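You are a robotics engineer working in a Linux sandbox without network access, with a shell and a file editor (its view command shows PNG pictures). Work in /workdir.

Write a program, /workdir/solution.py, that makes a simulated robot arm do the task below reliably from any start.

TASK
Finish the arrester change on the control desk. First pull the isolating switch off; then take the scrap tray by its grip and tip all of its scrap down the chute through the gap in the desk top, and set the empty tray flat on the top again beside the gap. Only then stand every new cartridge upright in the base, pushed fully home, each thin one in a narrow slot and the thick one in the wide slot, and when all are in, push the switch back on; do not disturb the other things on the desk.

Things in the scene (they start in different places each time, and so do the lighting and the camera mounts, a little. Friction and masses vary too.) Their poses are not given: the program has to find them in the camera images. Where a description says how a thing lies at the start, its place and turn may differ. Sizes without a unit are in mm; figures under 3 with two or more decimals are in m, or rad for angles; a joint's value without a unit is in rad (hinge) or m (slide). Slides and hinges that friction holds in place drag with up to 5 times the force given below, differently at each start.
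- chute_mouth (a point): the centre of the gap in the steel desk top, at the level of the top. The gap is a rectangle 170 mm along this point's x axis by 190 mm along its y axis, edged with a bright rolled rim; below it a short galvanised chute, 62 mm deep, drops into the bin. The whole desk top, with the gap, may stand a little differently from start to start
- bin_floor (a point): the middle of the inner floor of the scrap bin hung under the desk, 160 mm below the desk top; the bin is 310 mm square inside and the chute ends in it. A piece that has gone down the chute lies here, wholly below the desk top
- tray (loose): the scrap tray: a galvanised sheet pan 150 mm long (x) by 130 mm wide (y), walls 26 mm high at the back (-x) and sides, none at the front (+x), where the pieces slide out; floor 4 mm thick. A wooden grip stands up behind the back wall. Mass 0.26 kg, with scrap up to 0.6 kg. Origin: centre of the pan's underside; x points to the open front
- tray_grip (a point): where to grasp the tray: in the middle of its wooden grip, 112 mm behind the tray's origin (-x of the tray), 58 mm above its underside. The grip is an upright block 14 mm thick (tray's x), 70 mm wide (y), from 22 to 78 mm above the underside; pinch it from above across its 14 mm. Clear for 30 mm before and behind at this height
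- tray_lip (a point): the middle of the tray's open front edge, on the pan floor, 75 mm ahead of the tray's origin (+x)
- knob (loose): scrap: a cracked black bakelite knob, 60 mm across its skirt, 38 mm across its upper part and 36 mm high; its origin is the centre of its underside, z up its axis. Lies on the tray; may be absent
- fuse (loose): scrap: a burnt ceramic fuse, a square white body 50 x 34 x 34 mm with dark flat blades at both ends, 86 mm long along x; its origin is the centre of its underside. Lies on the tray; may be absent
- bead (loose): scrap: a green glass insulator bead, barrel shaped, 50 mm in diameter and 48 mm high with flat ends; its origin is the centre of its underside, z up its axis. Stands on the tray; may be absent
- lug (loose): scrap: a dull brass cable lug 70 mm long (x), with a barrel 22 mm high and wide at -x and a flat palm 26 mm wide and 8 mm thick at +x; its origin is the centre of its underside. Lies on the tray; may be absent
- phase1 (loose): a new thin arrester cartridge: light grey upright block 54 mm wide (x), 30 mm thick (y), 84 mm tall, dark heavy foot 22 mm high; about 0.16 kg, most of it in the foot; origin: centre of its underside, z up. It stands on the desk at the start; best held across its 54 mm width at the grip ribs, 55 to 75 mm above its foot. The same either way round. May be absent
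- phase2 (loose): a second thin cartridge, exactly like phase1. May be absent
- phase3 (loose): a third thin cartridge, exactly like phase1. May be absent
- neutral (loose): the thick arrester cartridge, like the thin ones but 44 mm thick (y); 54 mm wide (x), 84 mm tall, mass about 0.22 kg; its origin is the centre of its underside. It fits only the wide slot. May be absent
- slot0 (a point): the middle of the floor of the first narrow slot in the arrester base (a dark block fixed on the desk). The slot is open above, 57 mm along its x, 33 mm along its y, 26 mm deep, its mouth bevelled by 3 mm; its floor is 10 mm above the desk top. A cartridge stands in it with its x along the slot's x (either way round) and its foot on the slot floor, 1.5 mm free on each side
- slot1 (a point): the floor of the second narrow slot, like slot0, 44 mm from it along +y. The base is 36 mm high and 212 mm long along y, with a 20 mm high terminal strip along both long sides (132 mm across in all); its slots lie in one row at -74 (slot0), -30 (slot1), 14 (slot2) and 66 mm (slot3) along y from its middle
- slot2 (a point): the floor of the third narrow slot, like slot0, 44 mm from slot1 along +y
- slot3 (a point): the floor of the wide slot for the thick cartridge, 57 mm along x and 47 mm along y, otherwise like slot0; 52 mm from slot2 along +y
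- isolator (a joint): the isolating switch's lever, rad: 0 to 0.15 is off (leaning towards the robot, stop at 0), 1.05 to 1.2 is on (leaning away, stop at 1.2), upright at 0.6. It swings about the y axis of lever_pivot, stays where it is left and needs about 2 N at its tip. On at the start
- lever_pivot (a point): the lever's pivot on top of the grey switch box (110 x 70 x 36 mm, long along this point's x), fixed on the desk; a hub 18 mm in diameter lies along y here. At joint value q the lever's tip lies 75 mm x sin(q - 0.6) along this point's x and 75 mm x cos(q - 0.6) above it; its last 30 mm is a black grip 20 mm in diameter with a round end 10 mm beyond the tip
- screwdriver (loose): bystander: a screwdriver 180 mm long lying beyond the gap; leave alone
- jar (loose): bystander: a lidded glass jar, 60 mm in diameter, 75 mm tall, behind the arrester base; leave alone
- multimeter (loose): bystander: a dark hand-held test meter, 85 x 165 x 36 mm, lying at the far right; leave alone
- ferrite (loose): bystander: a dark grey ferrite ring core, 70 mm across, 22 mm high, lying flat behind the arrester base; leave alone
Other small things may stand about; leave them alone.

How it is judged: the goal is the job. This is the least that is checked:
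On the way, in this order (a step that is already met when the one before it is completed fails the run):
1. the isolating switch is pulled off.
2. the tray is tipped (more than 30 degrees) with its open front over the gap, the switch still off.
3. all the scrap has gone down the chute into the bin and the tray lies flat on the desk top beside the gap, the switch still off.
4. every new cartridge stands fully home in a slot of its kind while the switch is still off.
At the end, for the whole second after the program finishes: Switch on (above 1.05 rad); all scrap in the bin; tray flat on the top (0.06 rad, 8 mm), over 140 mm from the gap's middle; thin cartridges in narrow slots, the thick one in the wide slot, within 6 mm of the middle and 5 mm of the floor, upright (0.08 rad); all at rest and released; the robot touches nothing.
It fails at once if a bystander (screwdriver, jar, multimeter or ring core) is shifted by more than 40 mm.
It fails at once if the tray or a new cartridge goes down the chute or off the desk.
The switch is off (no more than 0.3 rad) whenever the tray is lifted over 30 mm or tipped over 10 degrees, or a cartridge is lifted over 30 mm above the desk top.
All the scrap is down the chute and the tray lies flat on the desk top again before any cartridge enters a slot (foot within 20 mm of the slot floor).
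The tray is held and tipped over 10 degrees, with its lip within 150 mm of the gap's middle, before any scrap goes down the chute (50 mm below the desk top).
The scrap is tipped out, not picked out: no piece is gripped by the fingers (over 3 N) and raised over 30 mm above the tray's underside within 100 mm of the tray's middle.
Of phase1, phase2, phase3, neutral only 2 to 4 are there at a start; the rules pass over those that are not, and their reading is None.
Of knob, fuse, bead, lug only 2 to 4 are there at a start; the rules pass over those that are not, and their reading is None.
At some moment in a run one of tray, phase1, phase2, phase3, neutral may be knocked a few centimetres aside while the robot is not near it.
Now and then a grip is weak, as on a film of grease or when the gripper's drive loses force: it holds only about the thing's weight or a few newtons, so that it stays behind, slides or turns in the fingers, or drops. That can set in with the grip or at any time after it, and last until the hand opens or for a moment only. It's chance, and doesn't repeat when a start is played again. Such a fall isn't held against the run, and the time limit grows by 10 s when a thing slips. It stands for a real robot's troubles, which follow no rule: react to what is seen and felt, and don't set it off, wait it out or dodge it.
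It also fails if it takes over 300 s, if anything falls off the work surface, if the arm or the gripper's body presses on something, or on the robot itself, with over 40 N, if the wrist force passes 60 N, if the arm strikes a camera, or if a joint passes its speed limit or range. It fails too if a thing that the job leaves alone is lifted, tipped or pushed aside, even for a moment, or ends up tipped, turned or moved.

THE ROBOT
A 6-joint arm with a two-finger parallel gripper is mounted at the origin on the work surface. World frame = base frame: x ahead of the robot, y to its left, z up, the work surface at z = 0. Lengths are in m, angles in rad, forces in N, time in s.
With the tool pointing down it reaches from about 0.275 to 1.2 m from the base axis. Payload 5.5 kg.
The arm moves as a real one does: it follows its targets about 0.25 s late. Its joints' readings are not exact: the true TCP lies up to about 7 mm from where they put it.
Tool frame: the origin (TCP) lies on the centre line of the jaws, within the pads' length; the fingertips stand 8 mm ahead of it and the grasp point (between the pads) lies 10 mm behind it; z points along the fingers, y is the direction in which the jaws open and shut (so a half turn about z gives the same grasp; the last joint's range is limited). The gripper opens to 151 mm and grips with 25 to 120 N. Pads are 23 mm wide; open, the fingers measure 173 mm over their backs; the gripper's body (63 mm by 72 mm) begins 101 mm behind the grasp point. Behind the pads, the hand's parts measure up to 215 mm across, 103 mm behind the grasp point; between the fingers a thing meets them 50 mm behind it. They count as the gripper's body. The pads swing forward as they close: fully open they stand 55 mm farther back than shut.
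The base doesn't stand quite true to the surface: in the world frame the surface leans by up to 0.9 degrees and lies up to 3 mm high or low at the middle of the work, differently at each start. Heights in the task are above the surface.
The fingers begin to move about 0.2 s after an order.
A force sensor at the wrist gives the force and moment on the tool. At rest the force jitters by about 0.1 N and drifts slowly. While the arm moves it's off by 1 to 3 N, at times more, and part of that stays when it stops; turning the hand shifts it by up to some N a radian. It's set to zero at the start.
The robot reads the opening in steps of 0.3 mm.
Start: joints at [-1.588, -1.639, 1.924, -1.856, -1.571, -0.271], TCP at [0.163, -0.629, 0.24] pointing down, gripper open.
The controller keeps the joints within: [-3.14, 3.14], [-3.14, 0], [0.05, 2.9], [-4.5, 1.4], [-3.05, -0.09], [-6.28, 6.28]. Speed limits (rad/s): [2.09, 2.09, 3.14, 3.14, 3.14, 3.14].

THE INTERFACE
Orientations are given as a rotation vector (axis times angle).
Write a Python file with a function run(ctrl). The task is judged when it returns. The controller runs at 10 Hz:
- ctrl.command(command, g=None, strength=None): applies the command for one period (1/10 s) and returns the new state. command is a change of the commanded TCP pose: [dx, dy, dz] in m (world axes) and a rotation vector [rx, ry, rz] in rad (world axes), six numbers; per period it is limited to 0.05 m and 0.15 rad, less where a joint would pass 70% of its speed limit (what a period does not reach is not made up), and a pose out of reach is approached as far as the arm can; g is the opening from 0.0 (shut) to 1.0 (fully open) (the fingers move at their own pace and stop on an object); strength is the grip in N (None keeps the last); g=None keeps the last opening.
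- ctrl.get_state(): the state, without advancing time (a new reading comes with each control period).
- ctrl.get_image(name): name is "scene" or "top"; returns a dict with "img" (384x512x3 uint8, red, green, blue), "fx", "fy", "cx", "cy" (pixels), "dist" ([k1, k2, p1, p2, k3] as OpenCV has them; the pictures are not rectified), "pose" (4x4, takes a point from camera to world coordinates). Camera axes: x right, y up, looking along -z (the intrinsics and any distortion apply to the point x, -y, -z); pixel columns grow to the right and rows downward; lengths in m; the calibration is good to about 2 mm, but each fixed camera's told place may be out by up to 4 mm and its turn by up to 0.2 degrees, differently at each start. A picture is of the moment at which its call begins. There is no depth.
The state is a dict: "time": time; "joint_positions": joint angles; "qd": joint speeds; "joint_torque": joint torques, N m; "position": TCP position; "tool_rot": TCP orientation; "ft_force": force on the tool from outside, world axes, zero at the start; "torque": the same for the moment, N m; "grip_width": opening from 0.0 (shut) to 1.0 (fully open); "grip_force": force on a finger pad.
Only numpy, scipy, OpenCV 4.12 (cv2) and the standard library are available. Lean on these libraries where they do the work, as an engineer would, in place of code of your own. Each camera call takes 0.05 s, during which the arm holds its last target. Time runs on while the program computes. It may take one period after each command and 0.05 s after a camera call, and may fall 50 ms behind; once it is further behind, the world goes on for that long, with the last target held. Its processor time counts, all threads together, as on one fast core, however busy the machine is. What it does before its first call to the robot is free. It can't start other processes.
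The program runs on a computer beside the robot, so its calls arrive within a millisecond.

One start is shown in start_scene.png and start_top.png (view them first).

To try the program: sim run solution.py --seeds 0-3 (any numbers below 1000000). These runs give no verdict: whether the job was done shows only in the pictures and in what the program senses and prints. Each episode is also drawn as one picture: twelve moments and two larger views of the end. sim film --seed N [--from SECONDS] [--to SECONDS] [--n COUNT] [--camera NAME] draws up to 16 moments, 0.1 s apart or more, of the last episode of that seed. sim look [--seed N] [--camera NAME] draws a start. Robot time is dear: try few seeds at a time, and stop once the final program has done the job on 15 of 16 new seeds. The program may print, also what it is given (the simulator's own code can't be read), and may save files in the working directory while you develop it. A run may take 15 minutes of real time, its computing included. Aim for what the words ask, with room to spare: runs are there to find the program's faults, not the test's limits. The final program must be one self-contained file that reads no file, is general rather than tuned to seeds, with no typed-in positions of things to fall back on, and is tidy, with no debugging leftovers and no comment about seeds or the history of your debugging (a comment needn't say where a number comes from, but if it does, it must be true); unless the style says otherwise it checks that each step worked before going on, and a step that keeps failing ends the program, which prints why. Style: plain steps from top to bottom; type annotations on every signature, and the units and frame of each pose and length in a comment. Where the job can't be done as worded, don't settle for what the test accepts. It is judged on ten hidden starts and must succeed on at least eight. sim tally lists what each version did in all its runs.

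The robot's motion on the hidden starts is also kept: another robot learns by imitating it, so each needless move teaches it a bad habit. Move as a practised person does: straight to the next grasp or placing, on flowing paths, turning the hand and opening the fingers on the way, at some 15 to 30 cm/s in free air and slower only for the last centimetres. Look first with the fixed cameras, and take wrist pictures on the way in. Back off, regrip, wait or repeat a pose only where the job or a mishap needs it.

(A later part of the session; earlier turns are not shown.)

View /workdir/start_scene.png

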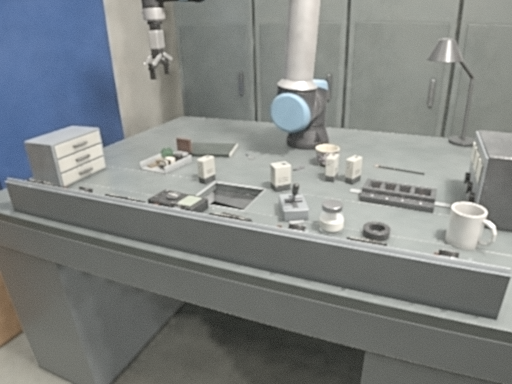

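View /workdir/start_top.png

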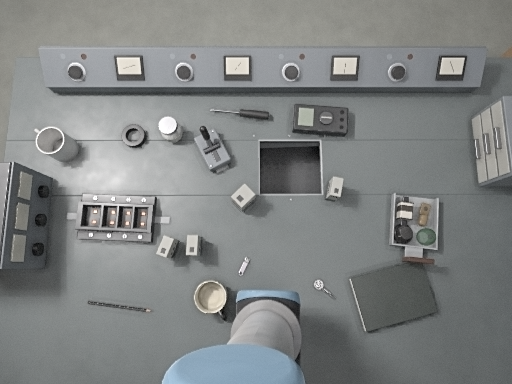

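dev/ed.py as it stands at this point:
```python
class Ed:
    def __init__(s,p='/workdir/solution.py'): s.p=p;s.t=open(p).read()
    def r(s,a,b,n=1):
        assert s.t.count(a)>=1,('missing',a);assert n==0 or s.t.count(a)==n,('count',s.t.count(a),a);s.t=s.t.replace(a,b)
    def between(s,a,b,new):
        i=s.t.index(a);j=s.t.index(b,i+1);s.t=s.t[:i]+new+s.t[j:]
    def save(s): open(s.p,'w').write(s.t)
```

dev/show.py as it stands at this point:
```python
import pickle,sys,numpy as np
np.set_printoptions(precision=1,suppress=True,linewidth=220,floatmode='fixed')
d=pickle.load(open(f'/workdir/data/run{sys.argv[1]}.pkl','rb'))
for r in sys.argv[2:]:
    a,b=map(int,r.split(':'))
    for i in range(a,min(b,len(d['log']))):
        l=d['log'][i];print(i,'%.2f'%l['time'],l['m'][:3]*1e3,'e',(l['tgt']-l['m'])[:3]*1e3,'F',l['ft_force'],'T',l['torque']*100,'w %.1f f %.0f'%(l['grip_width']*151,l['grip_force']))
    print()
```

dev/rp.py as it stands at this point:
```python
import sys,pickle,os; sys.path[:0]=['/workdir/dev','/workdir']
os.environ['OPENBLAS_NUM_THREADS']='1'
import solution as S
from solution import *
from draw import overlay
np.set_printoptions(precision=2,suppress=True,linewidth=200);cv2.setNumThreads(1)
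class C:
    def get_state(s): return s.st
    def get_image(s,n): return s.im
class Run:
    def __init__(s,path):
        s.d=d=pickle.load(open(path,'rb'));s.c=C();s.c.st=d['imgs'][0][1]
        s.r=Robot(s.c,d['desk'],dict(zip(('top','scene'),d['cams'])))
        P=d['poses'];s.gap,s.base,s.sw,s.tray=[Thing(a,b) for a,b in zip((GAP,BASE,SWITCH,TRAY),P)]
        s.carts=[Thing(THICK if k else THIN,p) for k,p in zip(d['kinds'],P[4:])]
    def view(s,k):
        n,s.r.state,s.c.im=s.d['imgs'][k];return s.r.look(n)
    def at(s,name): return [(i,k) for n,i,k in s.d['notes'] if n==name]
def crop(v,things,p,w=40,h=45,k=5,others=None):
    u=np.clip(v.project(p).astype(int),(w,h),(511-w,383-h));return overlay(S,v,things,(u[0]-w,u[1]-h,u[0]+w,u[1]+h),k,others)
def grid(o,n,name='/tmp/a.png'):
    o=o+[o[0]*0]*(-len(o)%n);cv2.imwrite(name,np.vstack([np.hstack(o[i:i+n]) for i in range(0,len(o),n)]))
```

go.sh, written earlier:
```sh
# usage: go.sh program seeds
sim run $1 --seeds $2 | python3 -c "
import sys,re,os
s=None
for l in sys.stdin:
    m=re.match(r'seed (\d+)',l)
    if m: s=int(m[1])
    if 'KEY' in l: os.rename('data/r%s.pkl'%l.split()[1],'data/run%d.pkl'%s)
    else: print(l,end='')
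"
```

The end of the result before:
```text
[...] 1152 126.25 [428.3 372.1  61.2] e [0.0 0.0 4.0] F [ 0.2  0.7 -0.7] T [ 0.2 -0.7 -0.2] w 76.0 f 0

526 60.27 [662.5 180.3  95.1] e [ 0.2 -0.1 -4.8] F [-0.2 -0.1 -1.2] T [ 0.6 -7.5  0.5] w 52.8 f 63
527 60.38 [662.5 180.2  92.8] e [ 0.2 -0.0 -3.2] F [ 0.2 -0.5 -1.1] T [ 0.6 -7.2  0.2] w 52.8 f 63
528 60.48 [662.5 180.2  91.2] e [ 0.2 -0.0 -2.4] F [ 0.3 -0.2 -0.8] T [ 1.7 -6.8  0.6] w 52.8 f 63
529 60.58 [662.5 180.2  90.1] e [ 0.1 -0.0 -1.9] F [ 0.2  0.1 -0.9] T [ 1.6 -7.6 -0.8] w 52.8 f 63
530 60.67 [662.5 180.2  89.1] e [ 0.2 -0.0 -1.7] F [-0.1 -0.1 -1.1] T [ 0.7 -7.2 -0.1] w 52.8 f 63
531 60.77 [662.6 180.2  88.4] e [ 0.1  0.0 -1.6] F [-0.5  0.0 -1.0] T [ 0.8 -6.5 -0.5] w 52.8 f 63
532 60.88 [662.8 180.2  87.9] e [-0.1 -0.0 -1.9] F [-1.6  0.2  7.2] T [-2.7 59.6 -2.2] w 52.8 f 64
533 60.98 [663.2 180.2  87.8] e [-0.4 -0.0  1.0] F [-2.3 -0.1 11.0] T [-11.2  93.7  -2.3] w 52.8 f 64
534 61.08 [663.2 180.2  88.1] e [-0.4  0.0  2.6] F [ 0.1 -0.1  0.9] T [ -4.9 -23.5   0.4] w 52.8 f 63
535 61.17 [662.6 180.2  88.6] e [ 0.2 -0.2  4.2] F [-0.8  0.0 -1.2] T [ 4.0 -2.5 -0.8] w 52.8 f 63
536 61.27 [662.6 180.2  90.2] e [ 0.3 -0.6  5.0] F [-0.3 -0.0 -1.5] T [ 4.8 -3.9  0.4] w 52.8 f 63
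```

```bash
cd /workdir && python3 - <<'E'
import sys; sys.path.insert(0,'dev')
from ed import Ed
e=Ed()
e.r("    robot.catch_up(0.05)\n","    robot.catch_up(0.012)\n")
e.r("    robot.close(grasp.width, 60)\n","    robot.close(grasp.width, 60 if cartridge.pose[2, 3] == 0 else 40)      # a fallen one may be wedged\n")
e.r("60 if cartridge.pose[2, 3] == 0 else 40)      #","60 if stands(cartridge) else 40)   #")
e.save()
E
time bash dev/go.sh dev/wrap.py 10-15; python3 dev/peaks.py 10 11 12 13 14 15
```

```text
seed 10: ran (59.01 s, 1.71 s of it while the program computed)
  peaks (forces smoothed over 0.04 s; joint_speed as a share of its limit): {'wrist_N': 25.33, 'joint_speed': 0.34}
  printed:
    [0-78] push_lever 11.8
    Mishap: the load slipped from the fingers.
    [148-148] find_standing [ 477.7 -288.5    0. ]
    A thing has moved by 42 mm; following it.
    [190-190] tray_sits_firm True
    [208-208] tray_sits_firm True
    [246-246] tray_is_empty True
    [148-246] pour True
    [310-310] sight_in_hand [-0.   2.3  0. ]
    [310-372] feel_for_slot [ 2.1 -0.2 -1.2]
    [372-389] push_in 24.7 lat[0.2 0. ]
    [398-398] foot_shows False
    [445-445] sight_in_hand [ 0.  -2.9  0. ]
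    [452-481] push_in 24.7 lat[ 0.2 -0. ]
    [490-490] foot_shows False
    [490-539] push_lever 15.3
    The arrester change is done.
seed 11: ran (78.07 s, 2.17 s of it while the program computed)
  peaks (forces smoothed over 0.04 s; joint_speed as a share of its limit): {'wrist_N': 23.08, 'joint_speed': 0.47}
  printed:
    [0-75] push_lever 9.4
    Mishap: the load slipped from the fingers.
    [146-146] find_standing [ 470.9 -387.6    0. ]
    [195-195] tray_sits_firm True
    [213-213] tray_sits_firm True
    A thing has moved by 51 mm; following it.
    [254-254] tray_is_empty True
    [146-254] pour True
    [312-312] sight_in_hand [-0.  11.9  0. ]
    [312-352] feel_for_slot False
    [352-411] feel_for_slot [9.2 7.6 2.9]
    [411-432] push_in 27.6 lat[0.1 0.1]
    [441-441] foot_shows False
    Mishap: the load slipped from the fingers.
    [504-504] find_standing [521.2  48.7   0. ]
    [557-557] sight_in_hand [-0.  -7.9  0. ]
    [564-575] push_in 0.6 lat[0.1 0.2]
    [577-641] feel_for_slot [-1.  -6.4 -1.2]
    [641-659] push_in 25.4 lat[0.1 0.1]
    [668-668] foot_shows False
    [668-723] push_lever 19.3
    The arrester change is done.
seed 12: ran (56.33 s, 1.32 s of it while the program computed)
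  peaks (forces smoothed over 0.04 s; joint_speed as a share of its limit): {'wrist_N': 32.55, 'joint_speed': 0.36}
  printed:
    [0-77] push_lever 10.6
    [138-138] tray_sits_firm True
    [156-156] tray_sits_firm True
    [205-205] tray_is_empty True
    [77-205] pour True
    [273-273] sight_in_hand [ 0.  -2.7  0. ]
    [273-332] feel_for_slot [2.3 1.2 1.6]
    [332-352] push_in 26.8 lat[-0.   0.1]
    A thing has moved by 67 mm; following it.
    [361-361] foot_shows False
    [428-428] sight_in_hand [ 0.  -7.4  0. ]
    [435-465] push_in 25.4 lat[0.1 0.1]
    [474-474] foot_shows False
    [474-519] push_lever 15.3
    The arrester change is done.
seed 13: ran (53.36 s, 1.51 s of it while the program computed)
  peaks (forces smoothed over 0.04 s; joint_speed as a share of its limit): {'wrist_N': 27.04, 'joint_speed': 0.38}
  printed:
    [0-78] push_lever 12.8
    [128-128] tray_sits_firm True
    [146-146] tray_sits_firm True
    [188-188] tray_is_empty True
    [78-188] pour True
    [248-248] sight_in_hand [ 0.  -1.1  0. ]
    [248-308] feel_for_slot [ 2.9 -0.5  1.8]
    [308-328] push_in 26.8 lat[0.2 0. ]
    [337-337] foot_shows False
    [384-384] sight_in_hand [-0.   1.8 -0.3]
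    [391-421] push_in 25.6 lat[0.1 0. ]
    [430-430] foot_shows False
    [430-488] push_lever 16.0
    The arrester change is done.
seed 14: ran (97.74 s, 2.39 s of it while the program computed)
  peaks (forces smoothed over 0.04 s; joint_speed as a share of its limit): {'wrist_N': 27.95, 'joint_speed': 0.36}
  printed:
    [0-76] push_lever 9.6
    [127-127] tray_sits_firm True
    [145-145] tray_sits_firm True
    [187-187] tray_is_empty True
    [76-187] pour True
    [262-262] sight_in_hand [-0.  -8.9 -3.2]
    [262-326] stand_on_desk 0.0
    Mishap: a cartridge would not go in and is put down for a fresh grip.
    [362-362] find_standing [393.1 328.2   0. ]
    [412-412] sight_in_hand [ 0.  -1.7  0. ]
    [412-472] feel_for_slot False
    [473-536] feel_for_slot False
    [536-603] stand_on_desk 0.0
    Mishap: a cartridge would not go in and is put down for a fresh grip.
    [634-634] find_standing [483.  161.2   0. ]
    [634-634] find_standing [364.3 355.8   0. ]
    [682-682] sight_in_hand [-0.   0.1  0. ]
    [682-743] feel_for_slot [5.5 0.9 2.1]
    [743-763] push_in 27.1 lat[0.  0.1]
    [772-772] foot_shows False
    [819-819] sight_in_hand [-0.  -2.2 -0.1]
    [826-855] push_in 24.9 lat[0.  0.1]
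    [864-864] foot_shows False
    [864-917] push_lever 18.8
    The arrester change is done.
seed 15: ran (58.61 s, 1.61 s of it while the program computed)
  peaks (forces smoothed over 0.04 s; joint_speed as a share of its limit): {'wrist_N': 24.84, 'joint_speed': 0.37}
  printed:
    [0-77] push_lever 11.4
    [132-132] tray_sits_firm True
    [150-150] tray_sits_firm True
    [192-192] tray_is_empty True
    [77-192] pour True
    [255-255] sight_in_hand [ 0.  -1.7  0. ]
    [255-316] feel_for_slot [2.7 0.  0.5]
    [316-333] push_in 25.0 lat[0.1 0. ]
    [342-342] foot_shows False
    [386-386] sight_in_hand [-0.   4.4  0. ]
    [393-402] push_in -0.6 lat[0.1 0. ]
    [404-461] feel_for_slot [-0.3  1.7  0.9]
    [461-480] push_in 26.2 lat[ 0.1 -0. ]
    [489-489] foot_shows False
    [489-539] push_lever 16.1
    The arrester change is done.
seed 10 drawn, picture: /workdir/pics/film_85_10.png
seed 11 drawn, picture: /workdir/pics/film_85_11.png
seed 12 drawn, picture: /workdir/pics/film_85_12.png
seed 13 drawn, picture: /workdir/pics/film_85_13.png
seed 14 drawn, picture: /workdir/pics/film_85_14.png
seed 15 drawn, picture: /workdir/pics/film_85_15.png
6 run
10 [(535, 26, 'push_lever')]
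11 [(114, 25, 'approach'), (168, 26, 'approach'), (718, 24, 'push_lever')]
12 [(515, 34, 'push_lever')]
13 [(483, 28, 'push_lever')]
14 [(912, 29, 'push_lever')]
15 [(534, 26, 'push_lever')]

real	3m37.672s
user	0m0.061s
sys	0m0.028s
```

```bash
cd /workdir && cp data/run1[0-5].pkl data/b2/; python3 dev/show.py 10 108:120 | cut -c1-120; python3 dev/show.py 11 110:122 164:174 468:480| cut -c1-120; python3 dev/show.py 14 224:236 420:474| cut -c1-120
cat > dev/t21.py <<'E'
from rp import *
o=[]
for f in sys.argv[1:]:
    R=Run(f);N=R.d['notes']
    for j,(n,io,k) in enumerate(N):
        if n!='sight_in_hand_io': continue
        shape=THICK if io[0] else THIN
        v=R.view(k-1);H=R.r.hand;pose=H@inverse(io[2])
        o.append(crop(v,[Thing(shape,pose)],pose[:3,3]+.02*Z,25,25,5))
grid(o,6)
E
python3 dev/t21.py data/run{11,14,15,12,10}.pkl
```

View /tmp/a.png

```text
108 12.46 [ 597.9 -316.2   52.3] e [ 0.1 -0.1 -4.3] F [-0.5 -0.2 -0.1] T [-1.4 -5.1  0.6] w 39.9 f 0
109 12.56 [ 598.0 -316.2   50.1] e [ 0.0 -0.1 -2.1] F [-0.8 -0.1 -0.1] T [-1.5 -7.7  0.5] w 39.9 f 0
110 12.66 [ 598.0 -316.2   49.0] e [ 0.0 -0.0 -1.0] F [-0.1 -0.1 -0.2] T [-2.6 -6.3  0.4] w 39.9 f 0
111 12.76 [ 598.0 -316.2   48.5] e [ 0.0 -0.0 -0.5] F [-0.1  0.1  0.3] T [-2.2 -5.6 -0.0] w 25.7 f 0
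112 12.86 [ 598.4 -316.4   48.6] e [-0.4  0.2 -0.6] F [ 2.8  2.0 11.4] T [ 94.6 -55.2  -5.2] w 11.2 f 80
113 13.01 [ 598.4 -316.5   48.8] e [-0.5  0.3  2.2] F [-1.3  1.5  8.6] T [59.9 56.4 -5.0] w 10.9 f 90
114 13.11 [ 598.0 -316.2   49.3] e [-0.0  0.0  7.7] F [-0.4 -0.1 -4.2] T [-16.7 -40.0   3.3] w 12.6 f 46
115 13.21 [ 597.9 -316.1   52.0] e [ 0.1 -0.1 14.0] F [-0.8  0.2 -0.8] T [ -5.5 -25.5   1.2] w 14.0 f 8
116 13.31 [ 597.9 -316.1   57.3] e [ 0.1 -0.1 20.7] F [-0.8  0.2 -1.1] T [-3.9 -7.3  0.8] w 14.0 f 7
117 13.41 [ 597.9 -316.1   65.2] e [ 0.1 -0.1 24.8] F [-1.5  0.2 -0.5] T [ 3.9 21.1  0.6] w 14.0 f 6
118 13.51 [ 598.0 -316.2   75.0] e [ 0.0  0.0 22.0] F [-1.4  0.4  0.2] T [ 6.0 29.9  0.3] w 14.0 f 4
119 13.61 [ 598.1 -316.3   84.3] e [-0.1  0.1 15.8] F [-1.2 -0.5 -0.1] T [ 5.7 28.5  0.9] w 13.4 f 7

110 12.62 [ 388.2 -321.8   52.4] e [-0.0 -0.0 -4.4] F [-0.3 -0.5 -0.1] T [ 2.5 -2.5  0.1] w 39.9 f 0
111 12.72 [ 388.2 -321.7   50.1] e [ 0.0 -0.1 -2.1] F [-0.1 -0.4 -0.5] T [ 2.6 -2.5  0.3] w 39.9 f 0
112 12.82 [ 388.2 -321.8   49.0] e [ 0.0 -0.0 -1.0] F [ 0.2 -0.2  0.1] T [ 2.1 -3.7  0.8] w 39.9 f 0
113 12.92 [ 388.2 -321.8   48.5] e [ 0.0 -0.0 -0.5] F [-0.3 -0.0 -0.2] T [ 2.0 -3.0  0.2] w 25.7 f 0
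114 13.02 [ 388.5 -322.4   48.8] e [-0.3  0.6 -0.8] F [-4.5  4.9 24.3] T [180.2 149.9   4.4] w 11.5 f 81
115 13.17 [ 388.7 -322.6   49.1] e [-0.5  0.8  1.9] F [-0.5  0.6 11.0] T [16.5  4.4  6.5] w 10.9 f 89
116 13.27 [ 388.4 -322.0   49.4] e [-0.2  0.2  7.6] F [-0.2 -0.4 -2.0] T [-21.3 -27.0  -0.2] w 12.9 f 38
117 13.37 [ 388.2 -321.6   52.0] e [ 0.1 -0.2 14.0] F [ 0.2 -0.2 -2.4] T [-21.3 -32.1  -1.3] w 13.4 f 15
118 13.47 [ 388.2 -321.6   57.3] e [ 0.1 -0.2 20.7] F [-0.8  0.8 -1.9] T [-0.5 -6.7 -1.8] w 13.4 f 14
119 13.57 [ 388.2 -321.7   65.2] e [ 0.1 -0.1 24.8] F [-0.5 -0.8 -0.6] T [ -6.5 -17.5  -0.3] w 13.4 f 12
120 13.67 [ 388.2 -321.8   74.9] e [-0.0 -0.0 22.1] F [-0.8 -0.4 -0.8] T [16.3 15.5  0.8] w 13.4 f 11
121 13.77 [ 388.3 -321.9   84.2] e [-0.1  0.1 15.9] F [-1.1  1.0 -0.4] T [23.0 23.0  0.6] w 12.6 f 15

164 18.79 [ 383.4 -317.7   52.4] e [ 0.0 -0.0 -4.4] F [-0.2  0.4 -0.0] T [ 0.9 -2.8 -0.2] w 39.9 f 0
165 18.89 [ 383.4 -317.7   50.1] e [ 0.0 -0.0 -2.1] F [ 0.1 -0.1  0.6] T [ 1.6 -3.3 -0.3] w 39.9 f 0
166 18.99 [ 383.4 -317.7   49.0] e [ 0.0 -0.0 -1.0] F [-0.2 -0.0  0.4] T [ 1.7 -3.2  0.2] w 39.9 f 0
167 19.09 [ 383.4 -317.7   48.5] e [-0.0 -0.0 -0.5] F [-0.3  0.0  0.2] T [ 1.1 -2.9 -0.2] w 25.7 f 0
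168 19.19 [ 383.7 -318.3   48.8] e [-0.3  0.6 -0.8] F [-4.5  5.7 24.8] T [182.9 147.6   5.1] w 11.5 f 81
169 19.34 [ 383.9 -318.6   49.1] e [-0.5  0.8  1.9] F [-0.1  0.9 11.2] T [24.2  3.4  7.4] w 10.9 f 89
170 19.44 [ 383.6 -318.0   49.5] e [-0.2  0.2  7.5] F [ 0.4  0.0 -3.1] T [-20.2 -27.2  -0.6] w 10.9 f 90
171 19.54 [ 383.2 -317.4   51.8] e [ 0.2 -0.3 14.2] F [-0.4 -0.3 -5.3] T [12.0 14.0 -0.6] w 10.9 f 90
172 19.64 [ 383.0 -317.0   56.8] e [ 0.4 -0.7 21.2] F [ 0.2 -0.6 -6.6] T [38.3 39.7  0.1] w 10.9 f 91
173 19.74 [ 383.0 -317.1   64.7] e [ 0.4 -0.6 25.3] F [ 0.4 -0.3 -7.2] T [36.0 39.0 -0.9] w 10.9 f 91

468 49.79 [523.2  52.0  50.8] e [ 0.0 -0.0 -0.5] F [-0.6  0.2  0.2] T [ 3.6 -4.0 -0.2] w 65.7 f 0
469 49.89 [523.7  51.9  51.0] e [-0.5  0.1 -0.7] F [ 2.2 -0.0  1.8] T [ -3.3 -58.8   0.2] w 52.8 f 63
470 49.99 [523.8  51.8  51.0] e [-0.6  0.1  3.0] F [0.6 0.0 2.8] T [  1.4 -36.4  -0.9] w 52.8 f 63
471 50.09 [523.1  52.0  51.7] e [ 0.1 -0.0  9.8] F [-0.0  0.1 -2.1] T [ 4.7 -0.8  0.8] w 52.8 f 63
472 50.24 [523.1  52.0  57.0] e [ 0.1 -0.0 16.3] F [ 0.9 -0.7 -1.3] T [ 1.9 -3.9  0.5] w 53.9 f 6
473 50.34 [523.1  52.0  63.2] e [ 0.1 -0.1 26.0] F [-0.1 -0.2  0.1] T [ 6.8 -5.3 -0.3] w 53.9 f 5
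474 50.44 [523.2  52.0  73.0] e [ 0.0 -0.0 32.5] F [-0.3 -0.0 -1.0] T [-3.1 -0.8  0.5] w 53.9 f 4
475 50.54 [523.4  51.9  85.9] e [-0.2  0.1 36.4] F [1.0 0.1 0.8] T [-5.8  1.9 -0.9] w 53.9 f 6
476 50.64 [523.7  51.9 100.7] e [-0.5  0.1 38.4] F [-0.2 -0.1  0.3] T [ 2.2 -3.8 -0.2] w 41.3 f 0
477 50.74 [523.9  51.8 116.2] e [-0.7  0.1 29.2] F [-1.2 -1.2  0.6] T [ 2.8 -4.6 -0.0] w 15.6 f 0
478 50.84 [523.9  51.8 129.2] e [-0.7  0.1 18.3] F [-1.0 -0.4 -0.2] T [ 2.6 -3.4  0.1] w 0.0 f 0
479 50.94 [523.8  51.9 137.8] e [-0.6  0.1  7.6] F [-0.4  0.1  1.2] T [ 3.4 -3.1 -0.0] w 14.5 f 0

224 24.45 [429.8 107.8  50.8] e [ 0.0 -0.0 -0.4] F [-0.1  0.2 -0.5] T [ 2.1 -2.3 -0.7] w 65.7 f 0
225 24.55 [430.3 107.8  50.9] e [-0.5  0.1 -0.6] F [ 1.3 -0.2  1.1] T [-10.7 -27.0  -0.4] w 52.8 f 63
226 24.65 [430.3 107.8  50.9] e [-0.5  0.1  3.1] F [ 0.9 -0.1  1.5] T [ -1.1 -23.6   0.2] w 52.8 f 63
227 24.75 [429.7 107.9  51.7] e [ 0.2 -0.0  9.9] F [-0.2  0.6 -2.5] T [3.5 1.4 0.4] w 52.8 f 63
228 24.90 [429.6 107.9  56.9] e [ 0.2 -0.0 16.3] F [-0.1  0.3 -1.7] T [ 1.8 -1.8 -0.5] w 52.8 f 63
229 25.00 [429.6 107.9  63.0] e [ 0.2 -0.0 26.1] F [ 1.0  1.3 -1.4] T [ 2.6 -0.5 -0.7] w 52.8 f 63
230 25.10 [429.7 107.8  72.9] e [ 0.1  0.0 32.6] F [ 0.8  0.7 -3.1] T [ 2.7 -1.8 -0.8] w 52.8 f 63
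231 25.20 [430.0 107.8  85.8] e [-0.2  0.0 36.5] F [-0.6 -0.1 -3.0] T [ 3.9 -2.6 -0.9] w 52.8 f 63
232 25.30 [430.2 107.8 100.5] e [-0.4  0.1 38.6] F [ 0.5  0.9 -2.2] T [ 3.4 -2.3 -0.9] w 52.8 f 63
233 25.40 [430.5 107.8 116.2] e [ 0.7  2.4 35.5] F [ 0.1 -0.9 -3.7] T [-0.5 -0.8 -0.7] w 52.8 f 63
234 25.50 [431.0 108.7 131.1] e [ 2.9  6.4 29.0] F [-0.4 -1.0 -3.0] T [-3.6  1.1 -1.3] w 52.8 f 63
235 25.60 [432.3 111.0 143.7] e [ 5.8 11.2 20.6] F [-0.4 -0.3 -1.9] T [-4.8  2.3 -0.7] w 52.8 f 63

420 44.78 [556.3 323.7 101.4] e [ 0.3 -0.2 -2.7] F [-0.3 -0.2 -1.9] T [-56.3 -58.4   0.7] w 53.1 f 51
421 44.88 [556.4 323.5  99.9] e [ 0.2 -0.0 -1.7] F [-0.2  0.3 -1.1] T [-56.3 -58.7  -0.5] w 53.1 f 51
422 44.98 [556.5 323.5  99.1] e [ 0.1  0.0 -1.6] F [-0.5  0.6 -1.2] T [-56.9 -60.0   0.6] w 53.1 f 51
423 45.08 [556.4 323.5  98.3] e [ 0.1  0.0 -1.8] F [-0.2  0.9 -1.0] T [-57.0 -58.4   1.3] w 53.1 f 51
424 45.18 [556.5 323.5  97.5] e [ 0.1  0.0 -2.1] F [ 0.0  0.8 -1.2] T [-56.0 -58.9   0.9] w 53.1 f 51
425 45.28 [556.5 323.5  96.6] e [ 0.1  0.0 -2.2] F [-0.2  0.4 -1.1] T [-55.8 -59.7   0.9] w 53.1 f 51
426 45.38 [556.4 323.5  95.7] e [ 0.1  0.0 -2.2] F [-0.1  0.4 -0.7] T [-57.2 -59.7   1.2] w 53.1 f 51
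427 45.48 [556.4 323.5  94.7] e [ 0.1  0.0 -2.2] F [-0.2  0.2 -1.1] T [-56.3 -59.4   0.4] w 53.1 f 51
428 45.58 [556.4 323.5  93.7] e [ 0.1  0.0 -2.3] F [ 0.1  0.1 -0.9] T [-55.3 -58.9  -0.1] w 53.1 f 51
429 45.68 [556.4 323.5  92.7] e [ 0.1  0.0 -2.3] F [ 0.2 -0.2 -1.7] T [-55.7 -58.6   0.1] w 53.1 f 51
430 45.78 [556.4 323.5  91.7] e [ 0.1  0.0 -2.3] F [ 0.1  0.3 -0.8] T [-56.0 -59.2   0.8] w 53.1 f 51
431 45.88 [556.4 323.5  90.7] e [ 0.1  0.0 -2.3] F [ 0.3  0.3 -1.1] T [-55.1 -59.7   0.2] w 53.1 f 51
432 45.98 [556.5 323.5  89.7] e [ 0.1  0.0 -2.3] F [ 0.0  0.2 -1.1] T [-55.7 -58.8   0.3] w 53.1 f 51
433 46.08 [556.5 323.5  88.7] e [ 0.1  0.0 -2.3] F [ 0.3  0.3 -1.1] T [-56.1 -59.1  -0.6] w 53.1 f 51
434 46.18 [556.5 323.5  87.8] e [ 0.0  0.0 -2.4] F [-0.2 -1.1  3.9] T [-68.2  -6.9  10.2] w 53.1 f 51
435 46.28 [556.8 323.4  87.1] e [-0.3  0.0  0.9] F [-0.4 -1.6  4.4] T [-80.1 -12.4  11.6] w 53.1 f 51
436 46.38 [556.7 323.4  87.2] e [-0.2  0.0  1.2] F [ 0.7 -0.4  0.6] T [-61.7 -67.5  -0.6] w 53.1 f 50
437 46.48 [556.5 323.5  87.5] e [0.0 0.0 1.1] F [-0.1 -0.2 -1.3] T [-56.2 -58.7   1.0] w 53.1 f 50
438 46.58 [556.4 323.5  87.9] e [0.1 0.0 1.0] F [ 0.0  0.2 -1.5] T [-56.8 -58.4   0.7] w 53.1 f 50
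439 46.68 [556.4 323.4  88.3] e [0.1 0.0 0.7] F [ 0.1  0.0 -1.6] T [-56.1 -58.0   0.3] w 53.1 f 50
440 46.78 [556.4 323.4  88.6] e [0.4 0.1 0.4] F [-0.0 -0.2 -1.6] T [-55.8 -57.8  -0.0] w 53.1 f 50
441 46.88 [556.5 323.5  88.7] e [1.0 0.2 0.3] F [ 0.1  0.2 -1.6] T [-56.7 -56.7   0.3] w 53.1 f 50
442 46.98 [556.9 323.5  88.8] e [1.7 0.3 0.2] F [ 0.1 -0.1 -1.7] T [-56.9 -57.4   1.2] w 53.1 f 50
443 47.08 [557.5 323.6  88.9] e [2.4 0.4 0.1] F [-0.2 -0.1 -1.9] T [-56.8 -56.7   0.6] w 53.1 f 50
444 47.18 [558.4 323.7  88.8] e [2.9 0.4 0.1] F [-0.5  0.2 -1.8] T [-56.6 -58.1   0.7] w 53.1 f 50
445 47.28 [559.5 323.9  88.9] e [3.1 0.5 0.1] F [ 0.1 -0.4 -1.4] T [-55.8 -57.6  -0.6] w 53.1 f 50
446 47.38 [560.7 324.1  88.9] e [3.3 0.5 0.1] F [ 0.1 -0.4 -1.4] T [-56.4 -58.1   0.4] w 53.1 f 50
447 47.48 [562.0 324.3  88.9] e [3.3 0.5 0.1] F [ 0.5  0.1 -1.5] T [-56.4 -58.5  -0.6] w 53.1 f 50
448 47.58 [563.4 324.5  88.9] e [3.3 0.5 0.1] F [ 0.0 -0.4 -1.2] T [-55.4 -58.7  -0.9] w 53.1 f 50
449 47.68 [564.7 324.7  88.9] e [3.3 0.5 0.1] F [ 0.3  0.0 -1.5] T [-56.2 -57.7   0.1] w 53.1 f 50
450 47.78 [566.1 324.9  88.9] e [3.3 0.5 0.1] F [ 0.0 -0.2 -0.9] T [-56.0 -58.3  -0.5] w 53.1 f 50
451 47.88 [567.4 325.0  88.9] e [3.4 0.5 0.1] F [ 0.0  0.2 -1.2] T [-56.4 -58.1   0.2] w 53.1 f 50
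452 47.98 [568.8 325.3  88.9] e [3.4 0.5 0.1] F [ 0.1  0.1 -1.1] T [-56.5 -59.4   0.7] w 53.1 f 50
453 48.08 [570.0 325.4  88.8] e [3.5 0.5 0.2] F [-3.2 -0.4 -0.9] T [-71.0  78.0  21.5] w 53.1 f 50
454 48.18 [570.5 325.6  88.5] e [-0.9 -0.2  0.3] F [-7.1 -1.0  0.1] T [-88.4 249.2  47.0] w 53.1 f 50
455 48.28 [570.4 325.5  88.4] e [-1.2 -0.2  0.4] F [-3.2 -0.1 -2.1] T [-68.1  77.3  20.5] w 53.1 f 50
456 48.38 [570.0 325.4  88.6] e [-1.1 -0.5  0.3] F [-1.0 -0.0 -1.8] T [-58.6 -24.5   4.8] w 53.1 f 50
457 48.48 [569.6 325.2  88.7] e [-1.1 -1.0  0.1] F [-0.0  0.1 -1.7] T [-55.5 -57.9  -0.5] w 53.1 f 50
458 48.58 [569.1 324.8  88.7] e [-0.4 -1.6  0.1] F [ 0.1  0.2 -1.7] T [-55.6 -56.6  -0.4] w 53.1 f 50
459 48.68 [568.8 324.2  88.7] e [ 0.1 -2.4  0.1] F [ 0.3  0.3 -1.5] T [-55.6 -57.1   0.1] w 53.1 f 50
460 48.78 [568.8 323.2  88.7] e [ 0.3 -2.8  0.1] F [ 0.1  0.2 -1.2] T [-55.3 -57.8  -0.2] w 53.1 f 50
461 48.88 [568.8 322.1  88.7] e [ 0.5 -3.0  0.1] F [ 0.3  0.3 -1.5] T [-55.6 -58.1   0.1] w 53.1 f 50
462 48.98 [569.0 320.8  88.7] e [ 0.5 -3.1  0.1] F [ 0.3  0.1 -1.2] T [-55.8 -59.6   0.9] w 53.1 f 50
463 49.08 [569.1 319.5  88.7] e [ 0.6 -3.2  0.1] F [ 0.4  0.2 -1.9] T [-55.7 -58.8   0.4] w 53.1 f 50
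464 49.18 [569.3 318.2  88.7] e [ 0.6 -3.2  0.1] F [ 0.4  0.6 -1.6] T [-56.2 -58.8   0.4] w 53.1 f 50
465 49.28 [569.5 316.9  88.7] e [ 0.6 -3.3  0.1] F [ 0.2  1.2 -1.6] T [-24.9 -52.6  -1.7] w 53.1 f 50
466 49.38 [569.7 315.6  88.8] e [ 0.6 -3.3  0.1] F [-0.2  1.2 -1.6] T [-24.4 -53.4  -1.8] w 53.1 f 50
467 49.48 [569.9 314.2  88.7] e [ 0.6 -3.3  0.1] F [ 0.0  1.1 -1.2] T [-23.4 -53.6  -1.9] w 53.1 f 50
468 49.58 [570.1 312.9  88.8] e [ 0.6 -3.3  0.1] F [ 0.2  1.2 -1.2] T [-22.2 -53.8  -2.9] w 53.1 f 50
469 49.68 [570.3 311.5  88.7] e [ 0.6 -3.3  0.1] F [ 0.1  0.6 -1.1] T [-21.4 -53.7  -3.2] w 53.1 f 50
470 49.78 [570.5 310.1  88.7] e [ 0.6 -3.3  0.1] F [-0.1  1.0 -1.5] T [-20.4 -53.0  -2.3] w 53.1 f 51
471 49.88 [570.7 308.8  88.7] e [ 0.6 -3.3  0.1] F [ 0.1  0.9 -1.2] T [-20.6 -52.9  -2.8] w 53.1 f 51
472 49.98 [570.9 307.4  88.8] e [ 0.5 -3.0  1.0] F [ 0.3  0.7 -1.4] T [-21.1 -57.5  -2.6] w 53.1 f 51
473 50.08 [571.0 306.2  89.1] e [-0.7 -1.0  2.1] F [ 0.2  0.8 -1.2] T [-22.9 -56.0  -2.6] w 53.1 f 51
```

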